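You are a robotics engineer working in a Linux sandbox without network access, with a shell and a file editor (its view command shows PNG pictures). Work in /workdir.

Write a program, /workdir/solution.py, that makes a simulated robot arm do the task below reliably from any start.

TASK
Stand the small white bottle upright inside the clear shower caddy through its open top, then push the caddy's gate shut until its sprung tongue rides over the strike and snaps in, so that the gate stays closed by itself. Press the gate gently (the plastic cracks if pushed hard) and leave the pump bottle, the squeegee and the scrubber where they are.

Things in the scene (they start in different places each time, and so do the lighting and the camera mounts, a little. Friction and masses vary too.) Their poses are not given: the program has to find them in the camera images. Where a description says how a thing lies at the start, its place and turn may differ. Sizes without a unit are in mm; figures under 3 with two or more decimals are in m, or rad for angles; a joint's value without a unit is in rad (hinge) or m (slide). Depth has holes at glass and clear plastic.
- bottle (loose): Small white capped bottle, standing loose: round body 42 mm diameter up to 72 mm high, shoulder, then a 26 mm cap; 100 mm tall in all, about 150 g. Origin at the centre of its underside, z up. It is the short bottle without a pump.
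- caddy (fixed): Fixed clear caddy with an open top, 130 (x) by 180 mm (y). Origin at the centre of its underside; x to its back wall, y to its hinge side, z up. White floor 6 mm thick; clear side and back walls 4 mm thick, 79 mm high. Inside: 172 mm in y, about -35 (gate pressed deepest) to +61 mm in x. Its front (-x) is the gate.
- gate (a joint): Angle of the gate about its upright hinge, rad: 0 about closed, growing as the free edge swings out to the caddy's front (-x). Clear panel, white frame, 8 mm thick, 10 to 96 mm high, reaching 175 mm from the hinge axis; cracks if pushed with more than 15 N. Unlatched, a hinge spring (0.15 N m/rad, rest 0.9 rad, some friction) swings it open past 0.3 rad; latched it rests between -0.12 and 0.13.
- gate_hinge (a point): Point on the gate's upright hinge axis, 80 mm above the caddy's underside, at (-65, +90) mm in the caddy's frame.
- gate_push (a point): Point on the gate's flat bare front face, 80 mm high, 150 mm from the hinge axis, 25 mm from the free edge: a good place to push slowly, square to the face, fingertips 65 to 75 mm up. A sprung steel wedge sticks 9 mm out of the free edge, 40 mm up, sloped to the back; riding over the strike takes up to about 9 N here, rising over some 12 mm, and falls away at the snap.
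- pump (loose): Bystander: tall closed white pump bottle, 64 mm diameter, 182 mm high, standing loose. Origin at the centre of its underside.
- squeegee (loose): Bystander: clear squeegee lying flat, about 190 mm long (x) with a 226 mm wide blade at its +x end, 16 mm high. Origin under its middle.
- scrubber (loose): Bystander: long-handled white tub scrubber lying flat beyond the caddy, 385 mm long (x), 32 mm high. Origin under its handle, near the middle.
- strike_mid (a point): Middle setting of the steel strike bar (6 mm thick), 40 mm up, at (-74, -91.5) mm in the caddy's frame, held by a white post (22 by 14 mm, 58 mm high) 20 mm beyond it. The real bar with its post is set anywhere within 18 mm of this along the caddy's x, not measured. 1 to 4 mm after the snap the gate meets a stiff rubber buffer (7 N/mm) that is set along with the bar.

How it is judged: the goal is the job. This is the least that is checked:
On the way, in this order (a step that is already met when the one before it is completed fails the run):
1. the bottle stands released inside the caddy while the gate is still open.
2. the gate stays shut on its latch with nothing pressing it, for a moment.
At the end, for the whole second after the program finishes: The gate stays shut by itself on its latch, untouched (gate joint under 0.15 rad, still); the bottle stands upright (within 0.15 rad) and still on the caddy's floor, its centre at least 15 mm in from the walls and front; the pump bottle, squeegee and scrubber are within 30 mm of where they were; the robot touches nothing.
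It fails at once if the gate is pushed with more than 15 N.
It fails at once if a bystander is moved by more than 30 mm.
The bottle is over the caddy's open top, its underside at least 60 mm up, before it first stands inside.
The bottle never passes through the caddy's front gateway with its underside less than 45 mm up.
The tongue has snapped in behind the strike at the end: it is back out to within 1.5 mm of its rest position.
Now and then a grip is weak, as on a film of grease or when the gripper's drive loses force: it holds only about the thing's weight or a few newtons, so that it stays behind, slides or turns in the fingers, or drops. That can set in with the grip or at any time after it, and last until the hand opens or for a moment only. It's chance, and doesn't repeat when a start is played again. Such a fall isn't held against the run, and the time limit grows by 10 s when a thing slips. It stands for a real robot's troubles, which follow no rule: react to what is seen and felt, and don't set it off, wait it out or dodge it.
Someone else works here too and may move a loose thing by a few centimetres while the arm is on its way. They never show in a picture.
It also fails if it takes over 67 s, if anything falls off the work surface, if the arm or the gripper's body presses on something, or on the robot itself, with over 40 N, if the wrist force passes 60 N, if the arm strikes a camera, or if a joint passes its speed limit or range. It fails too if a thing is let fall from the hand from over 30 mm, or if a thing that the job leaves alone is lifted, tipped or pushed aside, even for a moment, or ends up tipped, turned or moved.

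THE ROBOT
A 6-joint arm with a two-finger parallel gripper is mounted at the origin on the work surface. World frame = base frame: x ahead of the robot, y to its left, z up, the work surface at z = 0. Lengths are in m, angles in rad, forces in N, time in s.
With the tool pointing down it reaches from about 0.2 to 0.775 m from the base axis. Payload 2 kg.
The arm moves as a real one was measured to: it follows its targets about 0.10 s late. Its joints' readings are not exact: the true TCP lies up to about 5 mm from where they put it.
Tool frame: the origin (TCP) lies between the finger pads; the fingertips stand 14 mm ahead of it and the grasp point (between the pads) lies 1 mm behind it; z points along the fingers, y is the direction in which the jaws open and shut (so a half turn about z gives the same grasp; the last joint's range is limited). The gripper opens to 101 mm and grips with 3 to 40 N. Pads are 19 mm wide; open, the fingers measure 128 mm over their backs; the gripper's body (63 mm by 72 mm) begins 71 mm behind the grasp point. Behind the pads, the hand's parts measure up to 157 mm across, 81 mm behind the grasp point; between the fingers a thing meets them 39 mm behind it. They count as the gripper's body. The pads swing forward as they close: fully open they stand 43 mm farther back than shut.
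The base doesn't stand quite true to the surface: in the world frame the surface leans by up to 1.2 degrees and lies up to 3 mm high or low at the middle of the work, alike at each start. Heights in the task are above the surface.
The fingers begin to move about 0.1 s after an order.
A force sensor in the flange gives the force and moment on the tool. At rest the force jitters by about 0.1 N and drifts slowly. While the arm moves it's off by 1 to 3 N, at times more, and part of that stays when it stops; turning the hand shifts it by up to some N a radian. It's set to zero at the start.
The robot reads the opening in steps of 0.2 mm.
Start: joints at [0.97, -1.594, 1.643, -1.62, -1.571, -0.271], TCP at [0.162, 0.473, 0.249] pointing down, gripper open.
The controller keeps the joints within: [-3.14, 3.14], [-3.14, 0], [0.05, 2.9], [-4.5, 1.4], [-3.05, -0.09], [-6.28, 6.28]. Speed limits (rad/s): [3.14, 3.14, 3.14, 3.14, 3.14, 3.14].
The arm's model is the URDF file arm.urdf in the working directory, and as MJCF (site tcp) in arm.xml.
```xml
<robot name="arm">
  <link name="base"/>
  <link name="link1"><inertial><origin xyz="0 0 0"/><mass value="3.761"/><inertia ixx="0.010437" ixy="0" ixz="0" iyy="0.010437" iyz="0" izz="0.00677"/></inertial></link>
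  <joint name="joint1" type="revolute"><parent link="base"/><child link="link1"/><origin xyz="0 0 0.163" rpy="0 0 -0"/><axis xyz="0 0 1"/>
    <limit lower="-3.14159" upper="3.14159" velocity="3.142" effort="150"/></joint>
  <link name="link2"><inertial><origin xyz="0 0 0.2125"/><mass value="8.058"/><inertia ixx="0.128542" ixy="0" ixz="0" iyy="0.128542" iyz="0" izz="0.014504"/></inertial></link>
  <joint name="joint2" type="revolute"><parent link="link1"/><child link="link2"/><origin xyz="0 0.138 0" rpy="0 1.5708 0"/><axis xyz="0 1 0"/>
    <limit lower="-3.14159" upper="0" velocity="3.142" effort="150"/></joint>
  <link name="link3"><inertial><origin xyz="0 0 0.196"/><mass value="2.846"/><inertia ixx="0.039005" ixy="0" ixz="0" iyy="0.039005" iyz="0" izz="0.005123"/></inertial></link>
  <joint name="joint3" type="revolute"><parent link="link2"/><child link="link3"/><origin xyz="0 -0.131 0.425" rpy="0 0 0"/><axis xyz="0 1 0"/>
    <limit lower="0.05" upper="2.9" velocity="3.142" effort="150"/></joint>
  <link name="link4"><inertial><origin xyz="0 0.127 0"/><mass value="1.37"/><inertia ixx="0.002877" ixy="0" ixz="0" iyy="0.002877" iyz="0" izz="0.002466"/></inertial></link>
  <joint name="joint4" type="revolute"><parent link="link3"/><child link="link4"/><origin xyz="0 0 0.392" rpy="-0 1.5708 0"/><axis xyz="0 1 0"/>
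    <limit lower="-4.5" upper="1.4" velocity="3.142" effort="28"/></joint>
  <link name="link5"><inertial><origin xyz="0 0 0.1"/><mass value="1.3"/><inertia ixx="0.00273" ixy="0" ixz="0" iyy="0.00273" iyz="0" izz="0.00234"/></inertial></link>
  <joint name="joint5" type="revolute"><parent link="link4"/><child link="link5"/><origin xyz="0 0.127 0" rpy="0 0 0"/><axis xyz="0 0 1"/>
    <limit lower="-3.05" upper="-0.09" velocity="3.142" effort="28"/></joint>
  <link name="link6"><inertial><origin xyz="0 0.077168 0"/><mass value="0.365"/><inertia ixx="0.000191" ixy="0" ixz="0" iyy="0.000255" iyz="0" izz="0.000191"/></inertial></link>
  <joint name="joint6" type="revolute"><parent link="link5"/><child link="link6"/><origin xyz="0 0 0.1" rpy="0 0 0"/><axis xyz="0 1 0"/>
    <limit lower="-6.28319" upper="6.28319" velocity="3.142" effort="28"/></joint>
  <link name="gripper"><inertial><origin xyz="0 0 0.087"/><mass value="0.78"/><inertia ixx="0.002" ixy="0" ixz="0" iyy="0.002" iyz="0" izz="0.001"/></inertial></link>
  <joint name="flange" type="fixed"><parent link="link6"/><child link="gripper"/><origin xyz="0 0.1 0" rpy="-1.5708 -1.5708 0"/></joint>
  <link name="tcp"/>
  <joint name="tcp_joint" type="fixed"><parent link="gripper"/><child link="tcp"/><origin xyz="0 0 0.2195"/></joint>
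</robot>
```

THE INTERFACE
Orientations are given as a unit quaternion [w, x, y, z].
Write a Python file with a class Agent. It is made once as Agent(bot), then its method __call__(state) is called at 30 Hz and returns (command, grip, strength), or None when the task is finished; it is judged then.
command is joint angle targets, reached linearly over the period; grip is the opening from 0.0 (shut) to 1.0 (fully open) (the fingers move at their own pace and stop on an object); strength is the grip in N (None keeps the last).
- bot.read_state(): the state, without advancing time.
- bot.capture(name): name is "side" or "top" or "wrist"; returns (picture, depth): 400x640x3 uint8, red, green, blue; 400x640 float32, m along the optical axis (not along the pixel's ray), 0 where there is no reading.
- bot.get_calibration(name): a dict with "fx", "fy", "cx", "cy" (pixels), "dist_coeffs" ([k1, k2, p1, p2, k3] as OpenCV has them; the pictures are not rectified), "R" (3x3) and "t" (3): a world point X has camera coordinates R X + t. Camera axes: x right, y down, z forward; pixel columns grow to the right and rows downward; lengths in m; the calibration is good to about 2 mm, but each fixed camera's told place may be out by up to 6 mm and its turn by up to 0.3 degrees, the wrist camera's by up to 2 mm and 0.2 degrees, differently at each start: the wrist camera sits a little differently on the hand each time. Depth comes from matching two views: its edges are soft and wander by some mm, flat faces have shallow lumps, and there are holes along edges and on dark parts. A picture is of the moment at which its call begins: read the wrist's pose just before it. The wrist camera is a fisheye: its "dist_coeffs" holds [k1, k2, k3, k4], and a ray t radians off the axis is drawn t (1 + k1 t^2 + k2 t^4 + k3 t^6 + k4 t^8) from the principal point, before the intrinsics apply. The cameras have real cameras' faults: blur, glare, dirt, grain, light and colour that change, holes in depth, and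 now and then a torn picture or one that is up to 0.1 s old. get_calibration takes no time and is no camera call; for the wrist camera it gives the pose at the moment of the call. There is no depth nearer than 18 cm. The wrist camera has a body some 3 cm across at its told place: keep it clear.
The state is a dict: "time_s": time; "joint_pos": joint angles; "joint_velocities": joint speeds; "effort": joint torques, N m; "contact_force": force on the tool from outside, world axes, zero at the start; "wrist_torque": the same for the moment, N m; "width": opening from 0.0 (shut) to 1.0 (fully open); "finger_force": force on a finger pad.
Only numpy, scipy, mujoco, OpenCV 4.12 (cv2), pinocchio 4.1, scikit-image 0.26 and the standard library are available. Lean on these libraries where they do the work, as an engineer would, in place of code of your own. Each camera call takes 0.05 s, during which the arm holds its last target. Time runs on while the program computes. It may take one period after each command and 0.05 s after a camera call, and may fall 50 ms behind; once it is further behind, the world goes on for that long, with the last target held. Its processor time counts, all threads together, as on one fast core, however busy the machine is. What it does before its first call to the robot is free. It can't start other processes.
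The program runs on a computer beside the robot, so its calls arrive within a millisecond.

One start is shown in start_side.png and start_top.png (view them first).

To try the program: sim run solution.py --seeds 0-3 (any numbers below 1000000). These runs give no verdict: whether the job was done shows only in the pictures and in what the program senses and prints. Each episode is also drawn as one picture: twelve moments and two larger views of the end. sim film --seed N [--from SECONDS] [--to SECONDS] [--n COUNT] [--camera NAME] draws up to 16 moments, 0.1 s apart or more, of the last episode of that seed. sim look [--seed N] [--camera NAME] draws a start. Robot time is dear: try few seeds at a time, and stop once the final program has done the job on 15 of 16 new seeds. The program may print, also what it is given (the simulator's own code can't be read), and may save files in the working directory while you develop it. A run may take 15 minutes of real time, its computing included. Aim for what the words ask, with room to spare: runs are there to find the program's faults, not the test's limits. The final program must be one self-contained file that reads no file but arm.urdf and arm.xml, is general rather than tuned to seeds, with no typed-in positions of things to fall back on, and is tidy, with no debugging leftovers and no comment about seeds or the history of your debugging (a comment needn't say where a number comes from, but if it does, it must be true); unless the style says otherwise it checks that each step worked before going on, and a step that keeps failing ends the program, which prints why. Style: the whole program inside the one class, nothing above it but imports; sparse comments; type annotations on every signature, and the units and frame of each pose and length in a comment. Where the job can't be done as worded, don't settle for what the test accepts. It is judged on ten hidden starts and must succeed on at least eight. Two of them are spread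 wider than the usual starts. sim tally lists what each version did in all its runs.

View /workdir/start_side.png

View /workdir/start_top.png

```bash
cd /workdir; ls -la; cat arm.xml; sim --help; sim run --help; sim look --help; sim film --help; nproc; python3 -V
```

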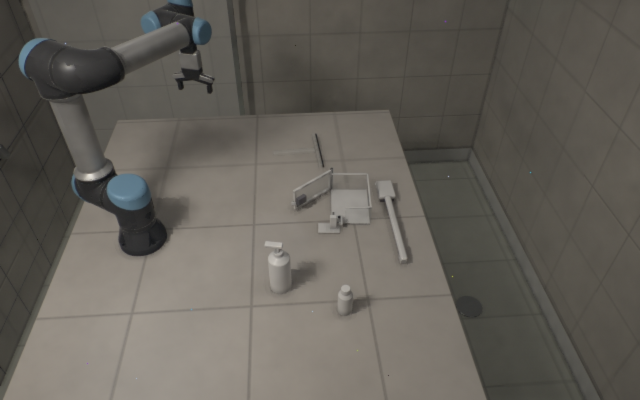

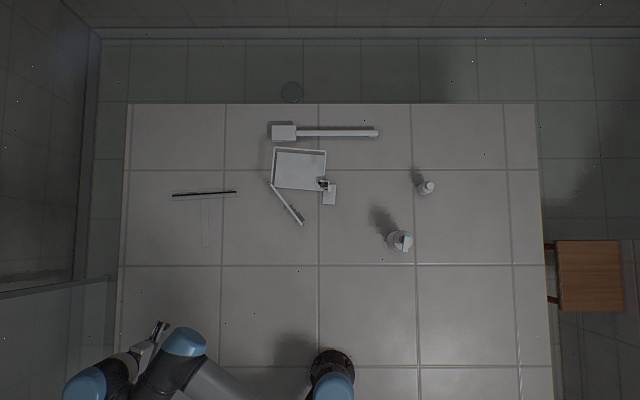

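```text
total 532
drwxr-xr-x  3 agent agent   4096 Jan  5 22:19 .
drwxr-xr-x 23 root  root    4096 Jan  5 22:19 ..
-rw-r--r--  1 agent agent   2854 Jan  1  1970 arm.urdf
-rw-r--r--  1 agent agent   1909 Jan  1  1970 arm.xml
drwxr-xr-x  2 agent agent   4096 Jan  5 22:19 pics
-rw-r--r--  1 agent agent 224177 Jan  1  1970 start_side.png
-rw-r--r--  1 agent agent 296381 Jan  1  1970 start_top.png
<mujoco model="arm">
  <compiler angle="radian" eulerseq="XYZ"/>
  <worldbody>
    <body name="link1" pos="0 0 0.163" euler="0 0 -0">
      <joint name="joint1" axis="0 0 1" range="-3.14159 3.14159" armature="2.91"/>
      <inertial pos="0 0 0" mass="3.761" fullinertia="0.010437 0.010437 0.00677 0 0 0"/>
      <body name="link2" pos="0 0.138 0" euler="0 1.5708 0">
        <joint name="joint2" axis="0 1 0" range="-3.14159 0" armature="2.91"/>
        <inertial pos="0 0 0.2125" mass="8.058" fullinertia="0.128542 0.128542 0.014504 0 0 0"/>
        <body name="link3" pos="0 -0.131 0.425" euler="0 0 0">
          <joint name="joint3" axis="0 1 0" range="0.05 2.9" armature="2.58"/>
          <inertial pos="0 0 0.196" mass="2.846" fullinertia="0.039005 0.039005 0.005123 0 0 0"/>
          <body name="link4" pos="0 0 0.392" euler="-0 1.5708 0">
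            <joint name="joint4" axis="0 1 0" range="-4.5 1.4" armature="0.302"/>
            <inertial pos="0 0.127 0" mass="1.37" fullinertia="0.002877 0.002877 0.002466 0 0 0"/>
            <body name="link5" pos="0 0.127 0" euler="0 0 0">
              <joint name="joint5" axis="0 0 1" range="-3.05 -0.09" armature="0.297"/>
              <inertial pos="0 0 0.1" mass="1.3" fullinertia="0.00273 0.00273 0.00234 0 0 0"/>
              <body name="link6" pos="0 0 0.1" euler="0 0 0">
                <joint name="joint6" axis="0 1 0" range="-6.28319 6.28319" armature="0.292"/>
                <inertial pos="0 0.077168 0" mass="0.365" fullinertia="0.000191 0.000255 0.000191 0 0 0"/>
                <body name="gripper" pos="0 0.1 0" euler="-1.5708 -1.5708 0">
                  <inertial pos="0 0 0.087" mass="0.78" diaginertia="0.002 0.002 0.001"/>
                  <site name="tcp" pos="0 0 0.2195"/>
                </body>
              </body>
            </body>
          </body>
        </body>
      </body>
    </body>
  </worldbody>
</mujoco>usage: sim [-h] {run,look,film,tally} ...

positional arguments:
  {run,look,film,tally}

options:
  -h, --help            show this help message and exit
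usage: sim run [-h] [--seeds SEEDS] [--film] program

positional arguments:
  program

options:
  -h, --help     show this help message and exit
  --seeds SEEDS
  --film
usage: sim look [-h] [--seed SEED] [--camera CAMERA]

options:
  -h, --help       show this help message and exit
  --seed SEED
  --camera CAMERA
usage: sim film [-h] [--seed SEED] [--from START] [--to STOP] [--n N]
                [--camera CAMERA]

options:
  -h, --help       show this help message and exit
  --seed SEED
  --from START
  --to STOP
  --n N
  --camera CAMERA
4
Python 3.13.15
```

```bash
cd /workdir; for s in 1 2 3 4 5 6 7 8; do sim look --seed $s --camera top; done; sim look --seed 1 --camera wrist; ls pics; sim tally
```

```text
picture: /workdir/pics/look_1.png
picture: /workdir/pics/look_2.png
picture: /workdir/pics/look_3.png
picture: /workdir/pics/look_4.png
picture: /workdir/pics/look_5.png
picture: /workdir/pics/look_6.png
picture: /workdir/pics/look_7.png
picture: /workdir/pics/look_8.png
picture: /workdir/pics/look_9.png
look_1.png
look_2.png
look_3.png
look_4.png
look_5.png
look_6.png
look_7.png
look_8.png
look_9.png
no runs yet
```

```bash
cd /workdir; python3 -c "
import cv2,numpy as np
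I=[cv2.imread(f'pics/look_{i}.png') for i in range(1,10)]
print([i.shape for i in I])
cv2.imwrite('m.png',np.vstack([np.hstack(I[k:k+3]) for k in (0,3,6)]))"
```

View /workdir/m.png

```text
[(400, 640, 3), (400, 640, 3), (400, 640, 3), (400, 640, 3), (400, 640, 3), (400, 640, 3), (400, 640, 3), (400, 640, 3), (400, 640, 3)]
```

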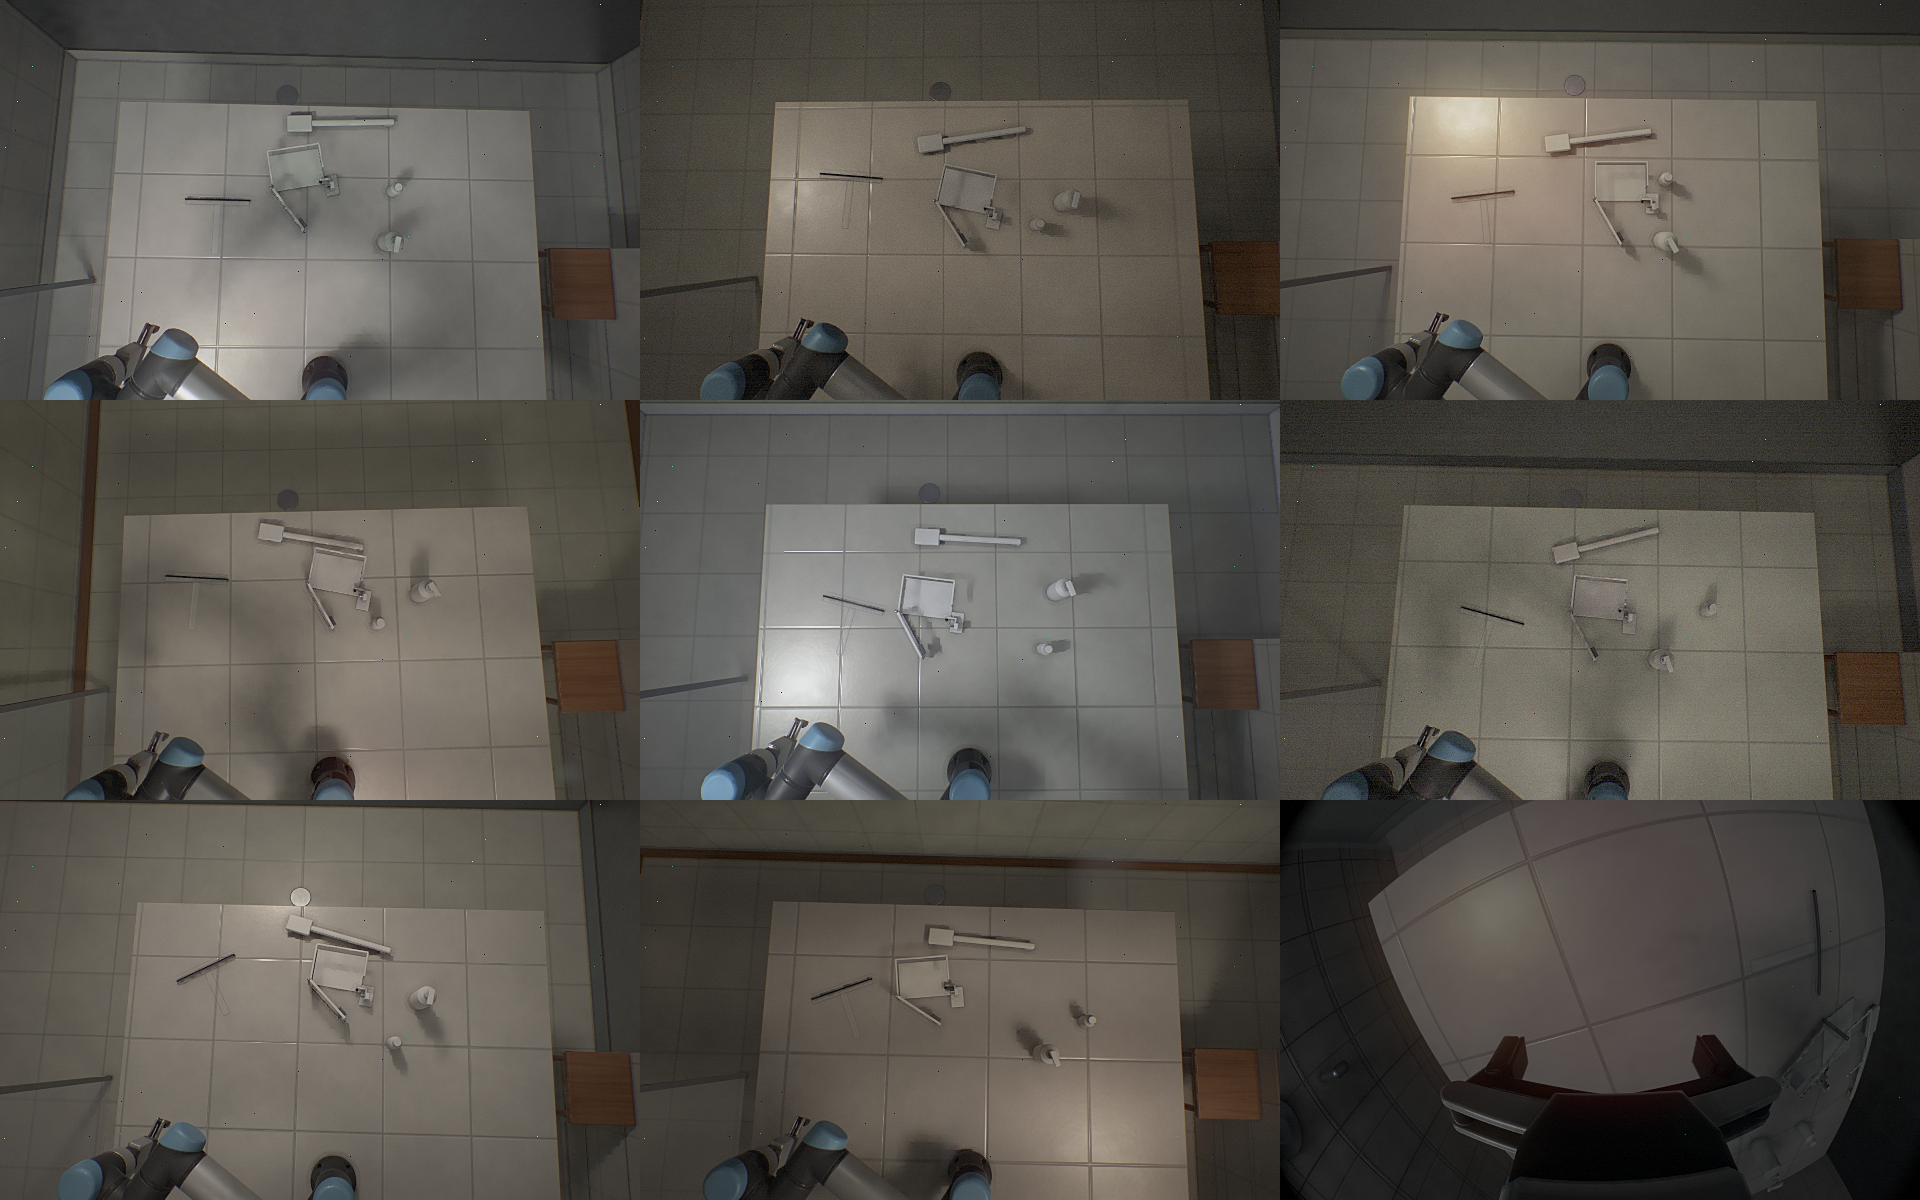

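```bash
cd /workdir; mkdir -p data; cat > collect.py <<'E'
import numpy as np, mujoco, pickle, time
from scipy.spatial.transform import Rotation as Ro
class Agent:
    def __init__(s,bot):
        s.m=mujoco.MjModel.from_xml_path('arm.xml'); s.d=mujoco.MjData(s.m); s.bot=bot; s.g=s.run(); s.grip=1.; s.rec=[]; s.log=[]
    def fk(s,q):
        s.d.qpos[:]=q; mujoco.mj_kinematics(s.m,s.d); mujoco.mj_comPos(s.m,s.d)
        return s.d.site_xpos[0].copy(), s.d.site_xmat[0].reshape(3,3).copy()
    def ik(s,p,R,q):
        q=q.copy(); J=np.zeros((6,6))
        for i in range(50):
            a,b=s.fk(q); e=np.r_[p-a,Ro.from_matrix(R@b.T).as_rotvec()]
            if np.abs(e).max()<1e-6:break
            mujoco.mj_jacSite(s.m,s.d,J[:3],J[3:],0); q+=np.clip(np.linalg.solve(J,e),-.3,.3)
        return q
    def snap(s,n,tag):
        st=s.bot.read_state(); c=s.bot.get_calibration(n); im,d=s.bot.capture(n); s.rec.append(dict(n=n,tag=tag,c=c,im=im,d=d,st=st,pose=s.fk(st['joint_pos'])))
    def go(s,p,yaw,T):
        R=Ro.from_euler('z',yaw).as_matrix()@np.diag([1,-1,-1.]); q1=s.ik(np.array(p),R,s.q); q0=s.q
        for u in np.linspace(0,1,int(T*30)):
            s.q=q0+(q1-q0)*u**3*(10-15*u+6*u*u); yield
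        for i in range(12): yield
    def run(s):
        s.q=np.array(s.st['joint_pos']); p,R=s.fk(s.q); print(p,R)
        yaw=np.arctan2(R[1,0],R[0,0]); print('yaw',yaw)
        for n in ('top','side','wrist'):
            c=s.bot.get_calibration(n); print(n,c,-np.array(c['R']).T@c['t'])
            for i in range(3): s.snap(n,'start'); yield
        print('cam in tool',R.T@(-np.array(c['R']).T@c['t']-p),R.T@np.array(c['R']).T)
        y0=np.round(yaw/np.pi)*np.pi
        for k,(p,T) in enumerate([((.5,0.03,.25),2.5),((.52,0.03,.16),1),((.5,0.0,.25),1),((.48,-.22,.25),1.5)]):
            yield from s.go(p,y0,T)
            for i in range(2): s.snap('wrist',f'v{k}'); yield
        s.grip=0
        for i in range(45): yield
        s.snap('wrist','shut'); s.snap('side','shut')
        pickle.dump((s.rec,s.log),open(f'data/c_{time.time():.2f}.pkl','wb'))
    def __call__(s,st):
        s.st=st; s.log.append(st)
        try: next(s.g)
        except StopIteration: return None
        return s.q,s.grip,20
E
time sim run collect.py --seeds 2-4; ls data
```

```text
seed 2: ran (11.92 s)
  peaks (forces smoothed over 0.04 s; joint_speed as a share of its limit): {'wrist_N': 0.67, 'joint_speed': 0.28}
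  printed:
    [0.16190118 0.47305025 0.24897705] [[ 3.23843078e-01  9.46110808e-01  7.51720057e-07]
     [ 9.46110807e-01 -3.23843078e-01 -3.28761003e-05]
     [-3.08609945e-05  1.13579080e-05 -9.99999999e-01]]
    yaw 1.2410076733033886
    top {'fx': 379.3333333333333, 'fy': 379.3333333333333, 'cx': 319.5, 'cy': 199.5, 'dist_coeffs': array([-0.,  0.,  0.,  0.,  0.]), 'R': array([[ 0.00252515, -0.99910886, -0.04213201],
           [-0.99155618,  0.00296098, -0.12964404],
           [ 0.12965327,  0.04210363, -0.99066509]]), 't': array([0.06617646, 0.58293887, 1.2580569 ])} [0.41473835 0.01142266 1.32467575]
    side {'fx': 506.91111111111115, 'fy': 506.3777777777778, 'cx': 316.1222222222222, 'cy': 202.12222222222223, 'dist_coeffs': array([0., 0., 0., 0., 0.]), 'R': array([[ 0.99659646, -0.07860971,  0.02481942],
           [-0.03154535, -0.64183502, -0.76619364],
           [ 0.07616024,  0.76280294, -0.64213028]]), 't': array([-0.58520701,  0.13051313,  1.64603109])} [ 0.4619702  -1.21783241  1.17148923]
    wrist {'fx': 265.145, 'fy': 265.475, 'cx': 315.96, 'cy': 198.75, 'dist_coeffs': array([-1.84e-02, -1.22e-03, -1.33e-03,  4.00e-05]), 'R': array([[ 9.46235863e-01, -3.23477043e-01, -5.42886661e-04],
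           [-3.00057278e-01, -8.78352805e-01,  3.72104797e-01],
           [-1.20844205e-01, -3.51936007e-01, -9.28190565e-01]]), 't': array([0.00927941, 0.39024231, 0.59711286])} [0.18047216 0.55591762 0.40902853]
    cam in tool [ 0.08441086 -0.009264   -0.16005419] [[ 3.86825403e-04 -9.28202037e-01 -3.72076374e-01]
     [ 9.99999772e-01  5.65268997e-04 -3.70511350e-04]
     [ 5.54232629e-04 -3.72076146e-01  9.28202044e-01]]
seed 3: ran (11.92 s)
  peaks (forces smoothed over 0.04 s; joint_speed as a share of its limit): {'wrist_N': 0.67, 'joint_speed': 0.28}; upsets: ['bottle was moved 25 mm at 4.6 s']
  printed:
    [0.16190218 0.47305839 0.24898295] [[ 3.23843079e-01  9.46110807e-01 -3.20491452e-05]
     [ 9.46110808e-01 -3.23843079e-01  4.16655034e-06]
     [-6.43687556e-06 -3.16713512e-05 -9.99999999e-01]]
    yaw 1.2410076730655253
    top {'fx': 379.3333333333333, 'fy': 379.3333333333333, 'cx': 319.5, 'cy': 199.5, 'dist_coeffs': array([-0.,  0.,  0.,  0.,  0.]), 'R': array([[ 0.01495021, -0.99972433, -0.01810382],
           [-0.995383  , -0.01316358, -0.09507581],
           [ 0.09481129,  0.01944164, -0.9953054 ]]), 't': array([0.02538129, 0.57061145, 1.30911061])} [0.44347901 0.00743432 1.35767571]
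    side {'fx': 506.91111111111115, 'fy': 506.3777777777778, 'cx': 316.1222222222222, 'cy': 202.12222222222223, 'dist_coeffs': array([0., 0., 0., 0., 0.]), 'R': array([[ 0.99767729, -0.06649096,  0.01479807],
           [-0.03205841, -0.65000473, -0.75925365],
           [ 0.06010232,  0.75701572, -0.65062655]]), 't': array([-0.57484806,  0.10631295,  1.64645486])} [ 0.47796532 -1.21551049  1.16045238]
    wrist {'fx': 265.145, 'fy': 265.475, 'cx': 315.96, 'cy': 198.75, 'dist_coeffs': array([-1.84e-02, -1.22e-03, -1.33e-03,  4.00e-05]), 'R': array([[ 9.46235768e-01, -3.23477245e-01, -5.85767965e-04],
           [-3.00045333e-01, -8.78366514e-01,  3.72082068e-01],
           [-1.20874601e-01, -3.51901604e-01, -9.28199651e-01]]), 't': array([0.0092926 , 0.39025489, 0.5971151 ])} [0.18047721 0.55591853 0.40904062]
    cam in tool [ 0.08440924 -0.00926471 -0.16005792] [[ 3.86590885e-04 -9.28202051e-01 -3.72076339e-01]
     [ 9.99999772e-01  5.64999772e-04 -3.70470077e-04]
     [ 5.54094133e-04 -3.72076111e-01  9.28202058e-01]]
seed 4: ran (11.92 s)
  peaks (forces smoothed over 0.04 s; joint_speed as a share of its limit): {'wrist_N': 0.67, 'joint_speed': 0.28}
  printed:
    [0.16190187 0.47304438 0.24897465] [[ 3.23843078e-01  9.46110807e-01 -3.26153040e-05]
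     [ 9.46110807e-01 -3.23843079e-01 -3.90963606e-05]
     [-4.75517298e-05 -1.81966059e-05 -9.99999999e-01]]
    yaw 1.2410076735099407
    top {'fx': 379.3333333333333, 'fy': 379.3333333333333, 'cx': 319.5, 'cy': 199.5, 'dist_coeffs': array([-0.,  0.,  0.,  0.,  0.]), 'R': array([[-0.02712191, -0.99946652, -0.0181957 ],
           [-0.99102708,  0.0292672 , -0.13041764],
           [ 0.1308806 ,  0.01449526, -0.99129216]]), 't': array([0.04684828, 0.60500843, 1.27867728])} [0.4334963  0.01058162 1.34729897]
    side {'fx': 506.91111111111115, 'fy': 506.3777777777778, 'cx': 316.1222222222222, 'cy': 202.12222222222223, 'dist_coeffs': array([0., 0., 0., 0., 0.]), 'R': array([[ 0.99212872, -0.12465772, -0.01187679],
           [-0.09058407, -0.64897167, -0.75540075],
           [ 0.08645883,  0.75053063, -0.65515544]]), 't': array([-0.58791701,  0.12856295,  1.63519199])} [ 0.45355831 -1.21711635  1.16143891]
    wrist {'fx': 265.145, 'fy': 265.475, 'cx': 315.96, 'cy': 198.75, 'dist_coeffs': array([-1.84e-02, -1.22e-03, -1.33e-03,  4.00e-05]), 'R': array([[ 9.46235759e-01, -3.23477294e-01, -5.72475618e-04],
           [-3.00045098e-01, -8.78350461e-01,  3.72120152e-01],
           [-1.20875254e-01, -3.51941626e-01, -9.28184391e-01]]), 't': array([0.00928336, 0.39022712, 0.59711652])} [0.1804781  0.55590928 0.40902817]
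    cam in tool [ 0.08440756 -0.00926297 -0.16005736] [[ 3.86564007e-04 -9.28202086e-01 -3.72076254e-01]
     [ 9.99999772e-01  5.65036741e-04 -3.70634679e-04]
     [ 5.54260636e-04 -3.72076025e-01  9.28202092e-01]]
seed 2 drawn, picture: /workdir/pics/film_3_2.png
seed 3 drawn, picture: /workdir/pics/film_3_3.png
seed 4 drawn, picture: /workdir/pics/film_3_4.png
3 run
c_1799187798.11.pkl
c_1799187799.88.pkl
c_1799187800.36.pkl

real	0m20.390s
user	0m0.028s
sys	0m0.003s
```

```bash
cd /workdir; cat > viz.py <<'E'
import numpy as np,cv2,pickle,glob
def rays(c,n):
    u,v=np.meshgrid(np.arange(640),np.arange(400)); x=(u-c['cx'])/c['fx']; y=(v-c['cy'])/c['fy']
    if n=='wrist':
        r=np.hypot(x,y); t=np.linspace(0,1.5,2000); k=c['dist_coeffs']
        th=np.interp(r,t*(1+k[0]*t**2+k[1]*t**4+k[2]*t**6+k[3]*t**8),t); s=np.tan(th)/np.maximum(r,1e-9); x=x*s;y=y*s
    return np.dstack([x,y,np.ones_like(x)])
def cloud(r):
    c=r['c']; return (rays(c,r['n'])*r['d'][...,None]-c['t'])@c['R']
def hv(r,lo=-.015,hi=.115):
    P=cloud(r); h=cv2.applyColorMap((np.clip((P[...,2]-lo)/(hi-lo),0,1)*255).astype('u1'),cv2.COLORMAP_TURBO); h[r['d']==0]=0; return h
def im(r):
    i=r['im'][...,::-1].astype(float); return np.clip(i*230/np.percentile(i,99),0,255).astype('u1')
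E
python3 -c "
from viz import *
rec,_=pickle.load(open(sorted(glob.glob('data/c_*'))[0],'rb'))
print([(i,r['n'],r['tag']) for i,r in enumerate(rec)])
a=[np.vstack([im(rec[i]),hv(rec[i])]) for i in (0,3,9,11,15,17)]
cv2.imwrite('m.png',np.vstack([np.hstack(a[:3]),np.hstack(a[3:])]))"
```

View /workdir/m.png

```text
[(0, 'top', 'start'), (1, 'top', 'start'), (2, 'top', 'start'), (3, 'side', 'start'), (4, 'side', 'start'), (5, 'side', 'start'), (6, 'wrist', 'start'), (7, 'wrist', 'start'), (8, 'wrist', 'start'), (9, 'wrist', 'v0'), (10, 'wrist', 'v0'), (11, 'wrist', 'v1'), (12, 'wrist', 'v1'), (13, 'wrist', 'v2'), (14, 'wrist', 'v2'), (15, 'wrist', 'v3'), (16, 'wrist', 'v3'), (17, 'wrist', 'shut'), (18, 'side', 'shut')]
```

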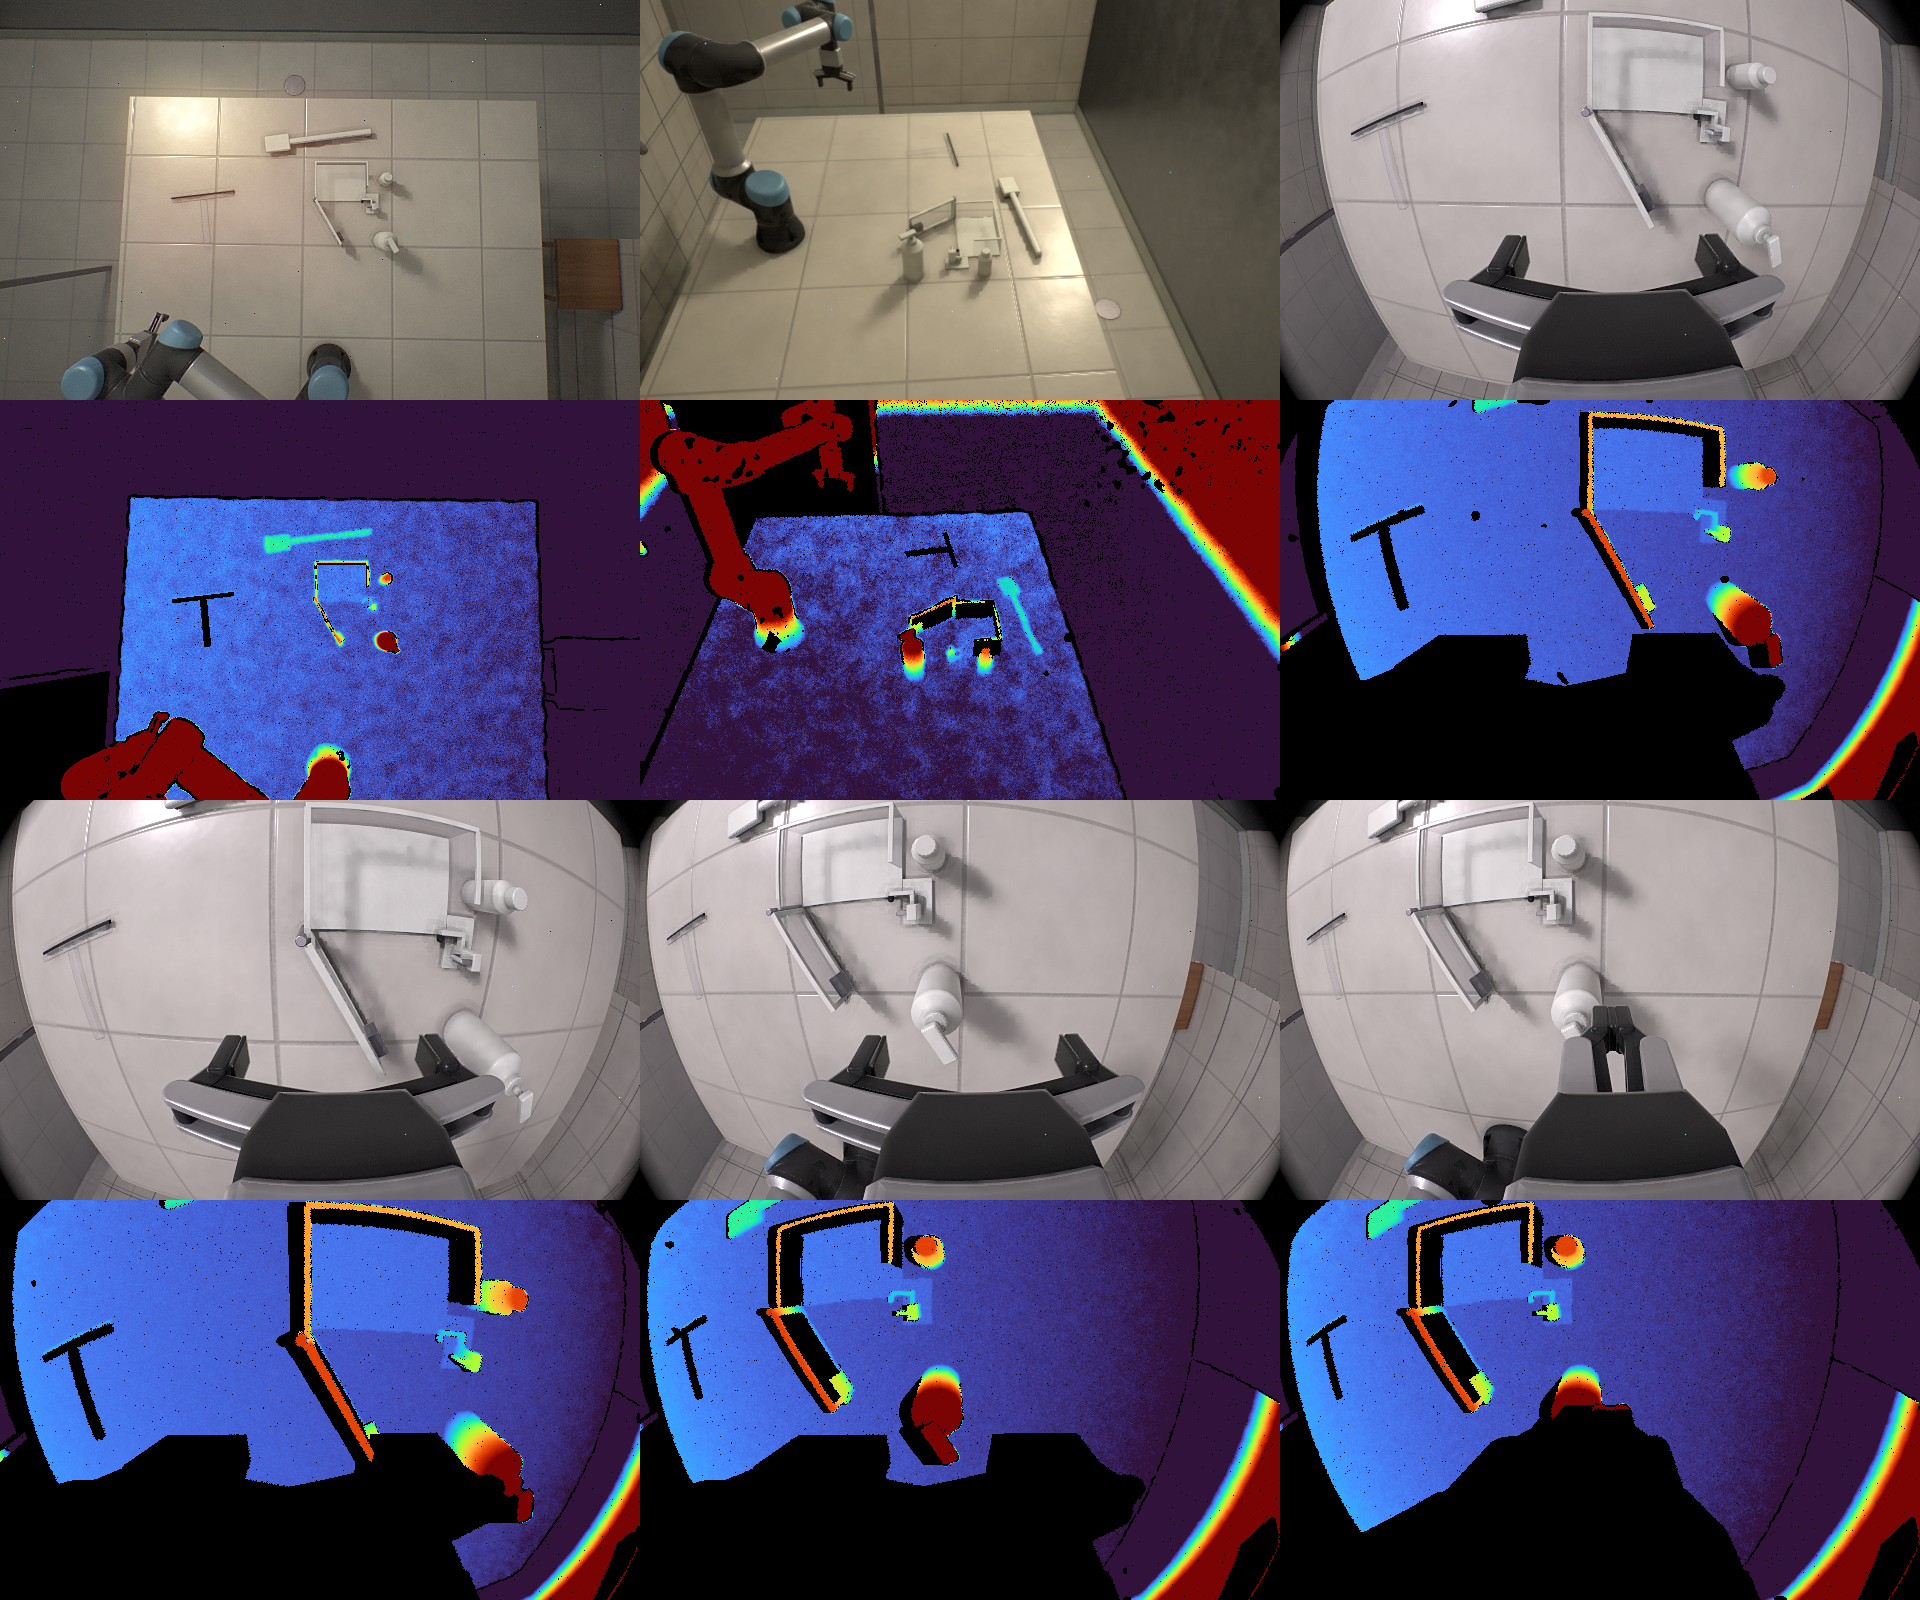

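```bash
cd /workdir; cat >> viz.py <<'E'
def level(r):
    P=cloud(r)[r['d']>0]; P=P[(abs(P[:,0]-.55)<.3)&(abs(P[:,1]+.1)<.4)]
    m=abs(P[:,2])<.02;A=np.c_[P[:,:2],np.ones(len(P))]
    for t in (.008,.004,.003): w=np.linalg.lstsq(A[m],P[m,2],rcond=None)[0]; m=abs(P[:,2]-A@w)<t
    P[:,2]-=A@w; return P,w
def plan(P,cx=.57,cy=-.1,S=1400):
    o=np.zeros((640,640,3),'u1'); P=P[np.argsort(P[:,2])]
    c=cv2.applyColorMap((np.clip((P[:,2]+.015)/.13,0,1)*255).astype('u1'),cv2.COLORMAP_TURBO)[:,0]
    u=(320-(P[:,1]-cy)*S).astype(int);v=(320-(P[:,0]-cx)*S).astype(int);m=(u>=0)&(u<639)&(v>=0)&(v<639)
    for a in (0,1):
        for b in (0,1): o[v[m]+a,u[m]+b]=c[m]
    return o
E
python3 -c "
from viz import *
rows=[]
for f in sorted(glob.glob('data/c_*')):
  rec,log=pickle.load(open(f,'rb')); a=[]
  for i in (0,9,15):
    P,w=level(rec[i]); print(i,w,w@[.55,-.1,1]); a.append(plan(P))
  rows.append(np.hstack(a))
  F=np.array([s['contact_force'] for s in log]); print(F[::15].round(1).T); print([round(s['width'],3) for s in log[-46:]], log[-1]['finger_force'])
cv2.imwrite('m.png',np.vstack(rows))
rec,_=pickle.load(open(sorted(glob.glob('data/c_*'))[0],'rb'))
cv2.imwrite('m2.png',np.hstack([cv2.resize(im(rec[11])[0:300,270:550],None,fx=3.3,fy=3.3,interpolation=cv2.INTER_CUBIC),cv2.resize(im(rec[17])[0:300,110:400],None,fx=3.3,fy=3.3,interpolation=cv2.INTER_CUBIC)]))"
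```

View /workdir/m.png

View /workdir/m2.png

```text
0 [ 0.00308755  0.01020485 -0.00288693] -0.0022092582180364847
9 [-0.00217305  0.0164326  -0.00185142] -0.00468985459490113
15 [-0.00109581  0.0201771  -0.00125312] -0.003873526999562528
[[ 0.  -0.1  0.7  1.3 -0.3 -0.3 -0.2 -0.7  0.3 -0.1  0.9 -0.2  0.3  0.6
  -0.3 -0.5  0.1 -0.3 -0.  -0.1]
 [ 0.   0.  -0.4 -3.3 -2.1 -2.  -1.7 -1.7 -0.4 -1.2 -0.9 -2.2 -1.2 -0.9
  -0.7 -1.2 -1.1 -1.  -0.9 -1.2]
 [ 0.  -0.2 -0.1 -0.5  0.2 -1.5 -0.7  0.2 -0.4 -0.4 -1.  -0.4 -0.4 -0.7
  -0.9 -0.8 -1.2 -1.1 -1.1 -1.1]]
[1.001, 1.001, 1.001, 1.001, 0.984, 0.963, 0.938, 0.911, 0.877, 0.841, 0.802, 0.758, 0.712, 0.664, 0.611, 0.555, 0.498, 0.44, 0.385, 0.341, 0.299, 0.257, 0.216, 0.174, 0.132, 0.09, 0.048, 0.008, 0.0, 0.0, -0.0, -0.0, -0.0, -0.0, -0.0, -0.0, -0.0, -0.0, -0.0, -0.0, -0.0, -0.0, -0.0, -0.0, -0.0, -0.0] 0.0
0 [ 0.00621495  0.01607212 -0.00292941] -0.0011184021402677496
9 [-0.00117024  0.01342694 -0.00204219] -0.0040285133649732435
15 [-0.00036666  0.01674451 -0.00218997] -0.004066084277159798
[[ 0.  -0.2 -0.6 -3.  -1.4 -1.5 -1.2 -0.2 -1.2 -1.2 -1.3 -1.4 -1.7 -2.4
  -1.1 -1.5 -1.1 -0.8 -1.  -1.2]
 [ 0.   0.2  0.4  0.3 -1.  -1.8 -1.1 -1.7 -0.6 -1.  -0.3  0.1 -1.1 -0.4
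  -0.7 -0.8 -1.1 -1.2 -1.5 -1.3]
 [ 0.   0.2 -1.6 -0.4 -0.4  0.1  0.2  0.4 -0.3  0.4 -1.  -0.1 -0.7  0.2
  -1.7  0.1 -0.3 -0.5 -0.3 -0.4]]
[1.001, 1.001, 1.001, 1.001, 0.984, 0.963, 0.938, 0.911, 0.877, 0.841, 0.802, 0.758, 0.712, 0.664, 0.611, 0.555, 0.498, 0.44, 0.385, 0.341, 0.299, 0.257, 0.216, 0.174, 0.132, 0.09, 0.048, 0.008, 0.0, 0.0, -0.0, -0.0, -0.0, -0.0, -0.0, -0.0, -0.0, -0.0, -0.0, -0.0, -0.0, -0.0, -0.0, -0.0, -0.0, -0.0] 0.0
0 [ 0.00500979  0.01589665 -0.00996936] -0.008803644169426268
9 [-0.00162993  0.01567318 -0.00494646] -0.007410236393749587
15 [-0.0009446   0.0191817  -0.00439661] -0.0068343081033185055
[[ 0.   0.2  1.3 -0.9  1.   0.4  1.4  0.6  0.7  0.9  0.9  1.   0.6  0.7
   1.5  0.9  0.9  0.4  0.7  1. ]
 [ 0.   0.2  1.3  2.2  2.2  4.6  3.7  3.7  4.5  3.5  4.   3.3  3.3  4.4
   3.9  3.5  4.   3.7  3.5  3.8]
 [ 0.  -0.2 -1.   2.   1.2  0.3  0.4  0.  -1.3  0.2 -1.  -1.2  0.2 -0.2
  -0.1  1.2 -0.4 -0.1 -0.5 -0.5]]
[1.001, 1.001, 1.001, 1.001, 0.984, 0.963, 0.938, 0.911, 0.877, 0.841, 0.802, 0.758, 0.712, 0.664, 0.611, 0.555, 0.498, 0.44, 0.385, 0.341, 0.299, 0.257, 0.216, 0.174, 0.132, 0.09, 0.048, 0.008, 0.0, 0.0, -0.0, -0.0, -0.0, -0.0, -0.0, -0.0, -0.0, -0.0, -0.0, -0.0, -0.0, -0.0, -0.0, -0.0, -0.0, -0.0] 0.0
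```

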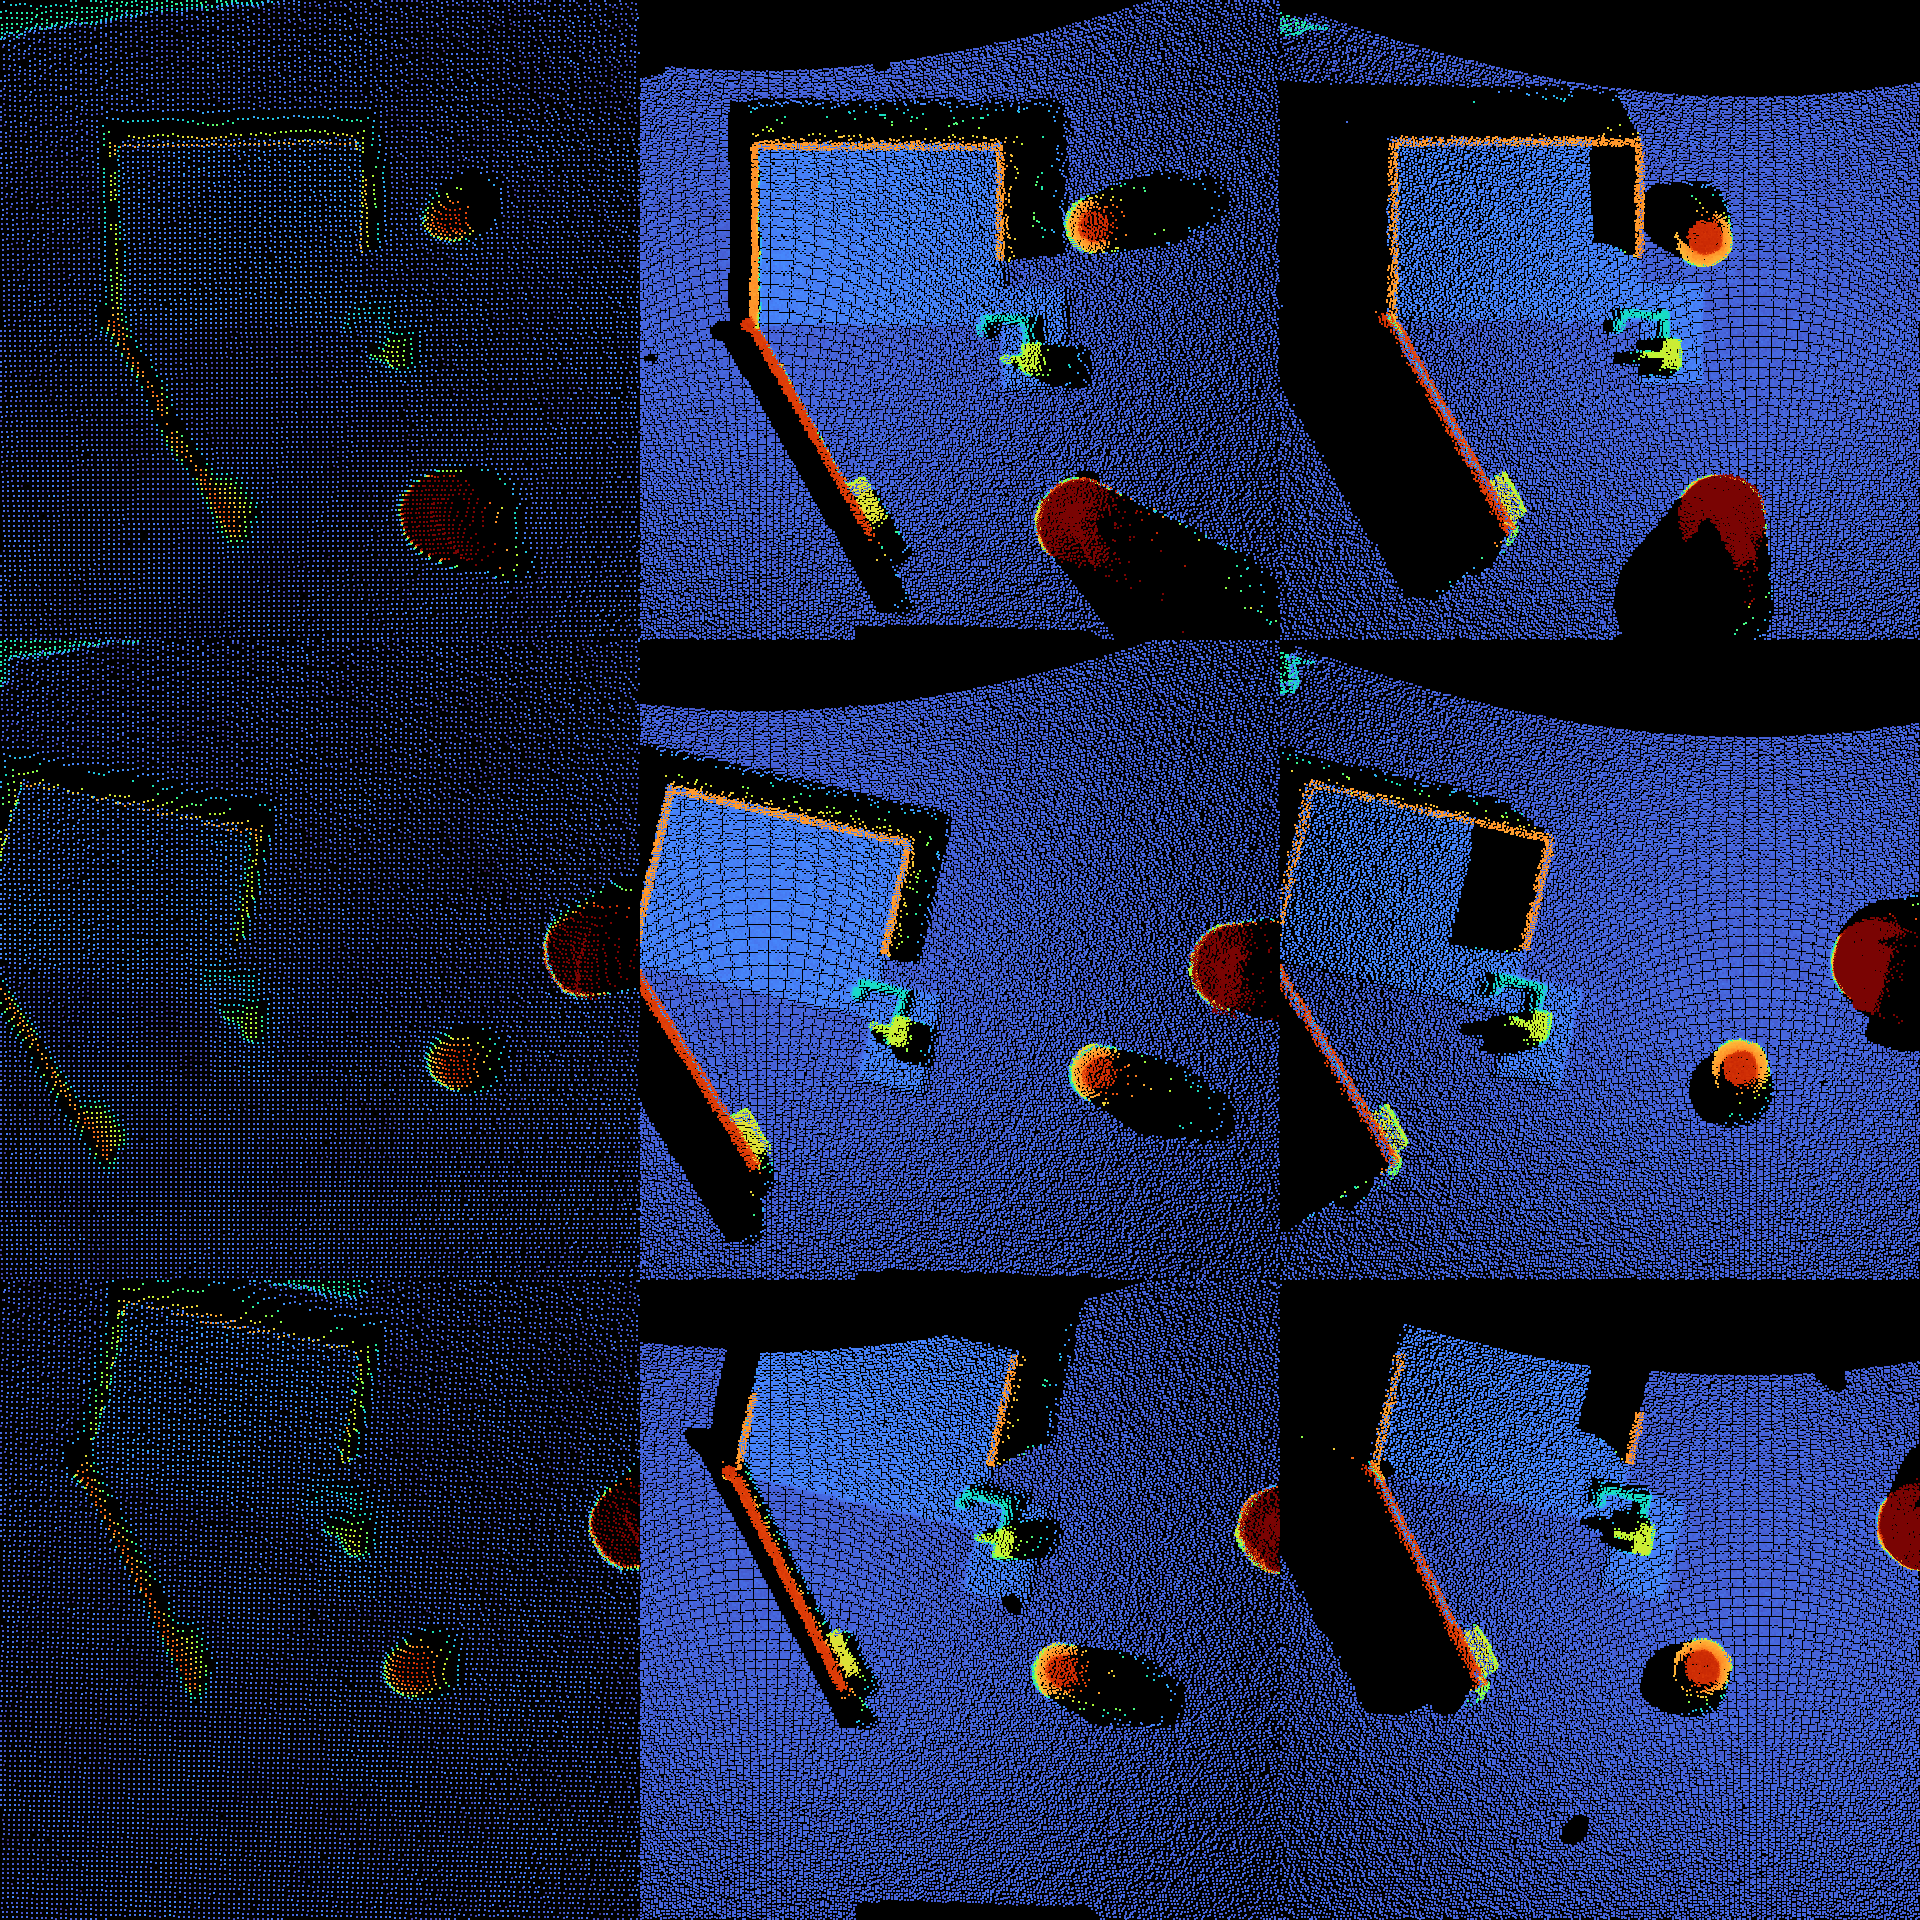

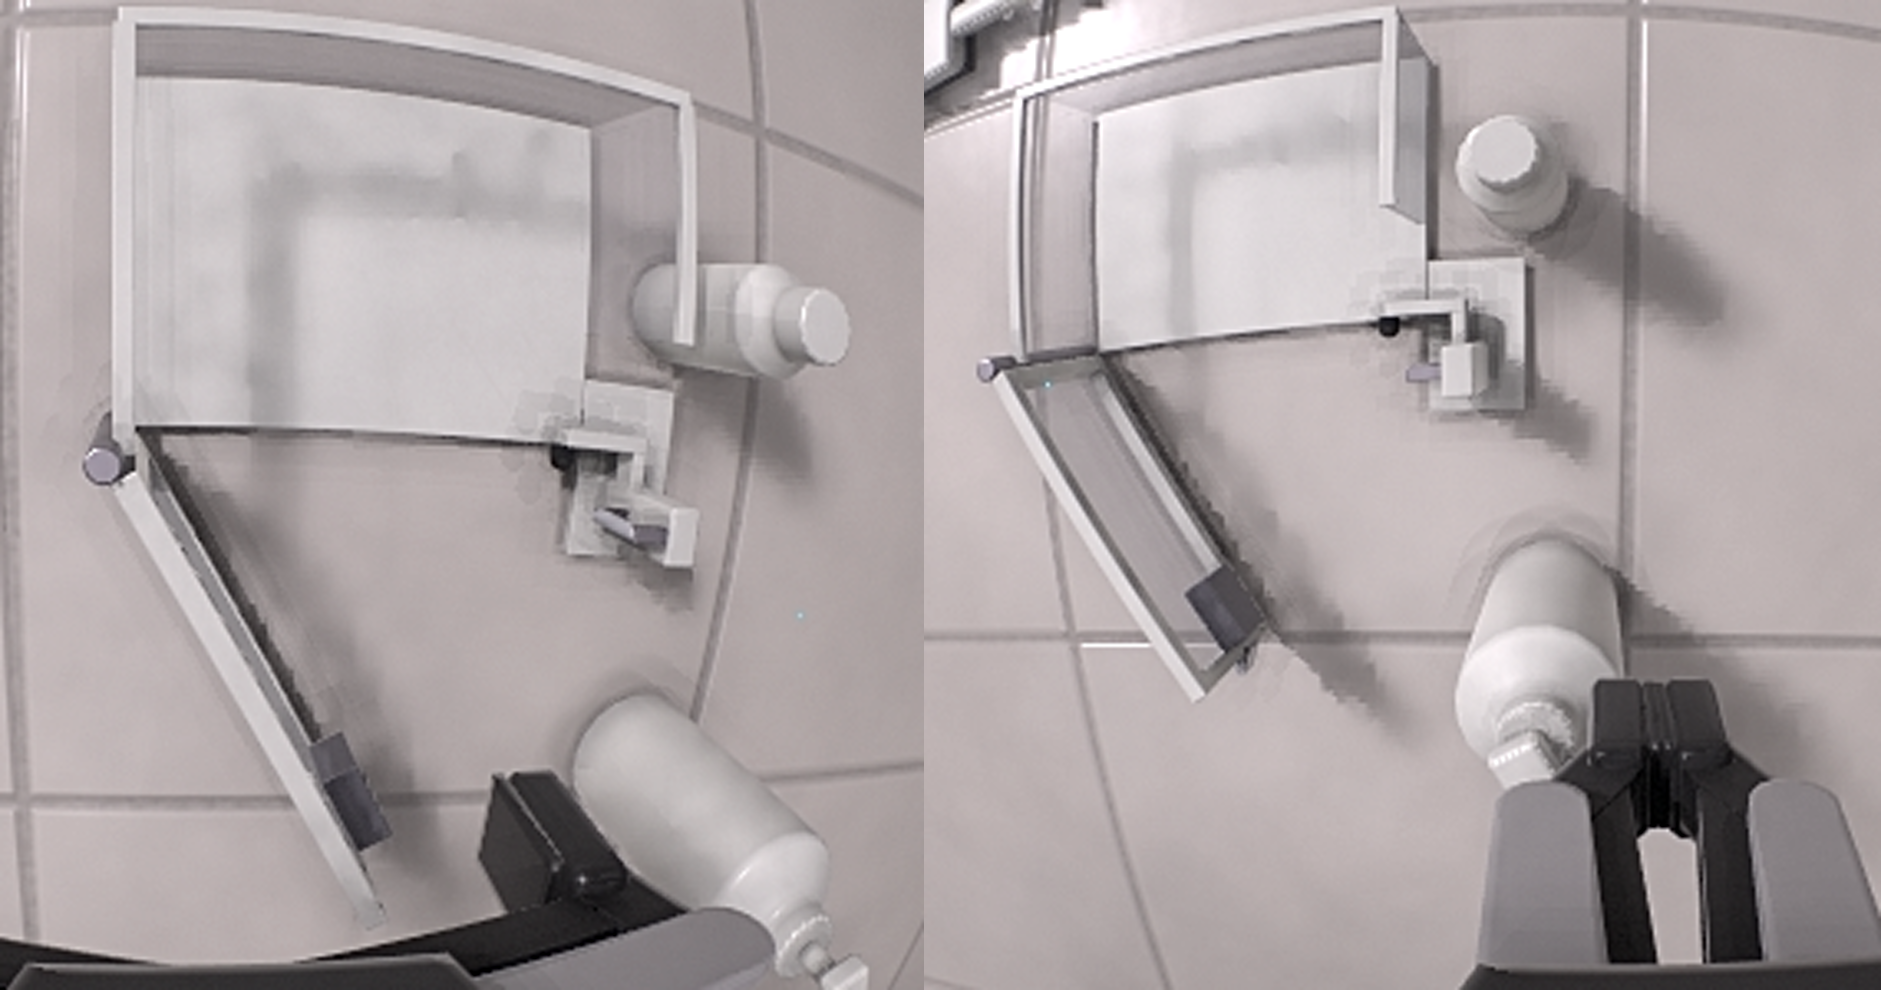

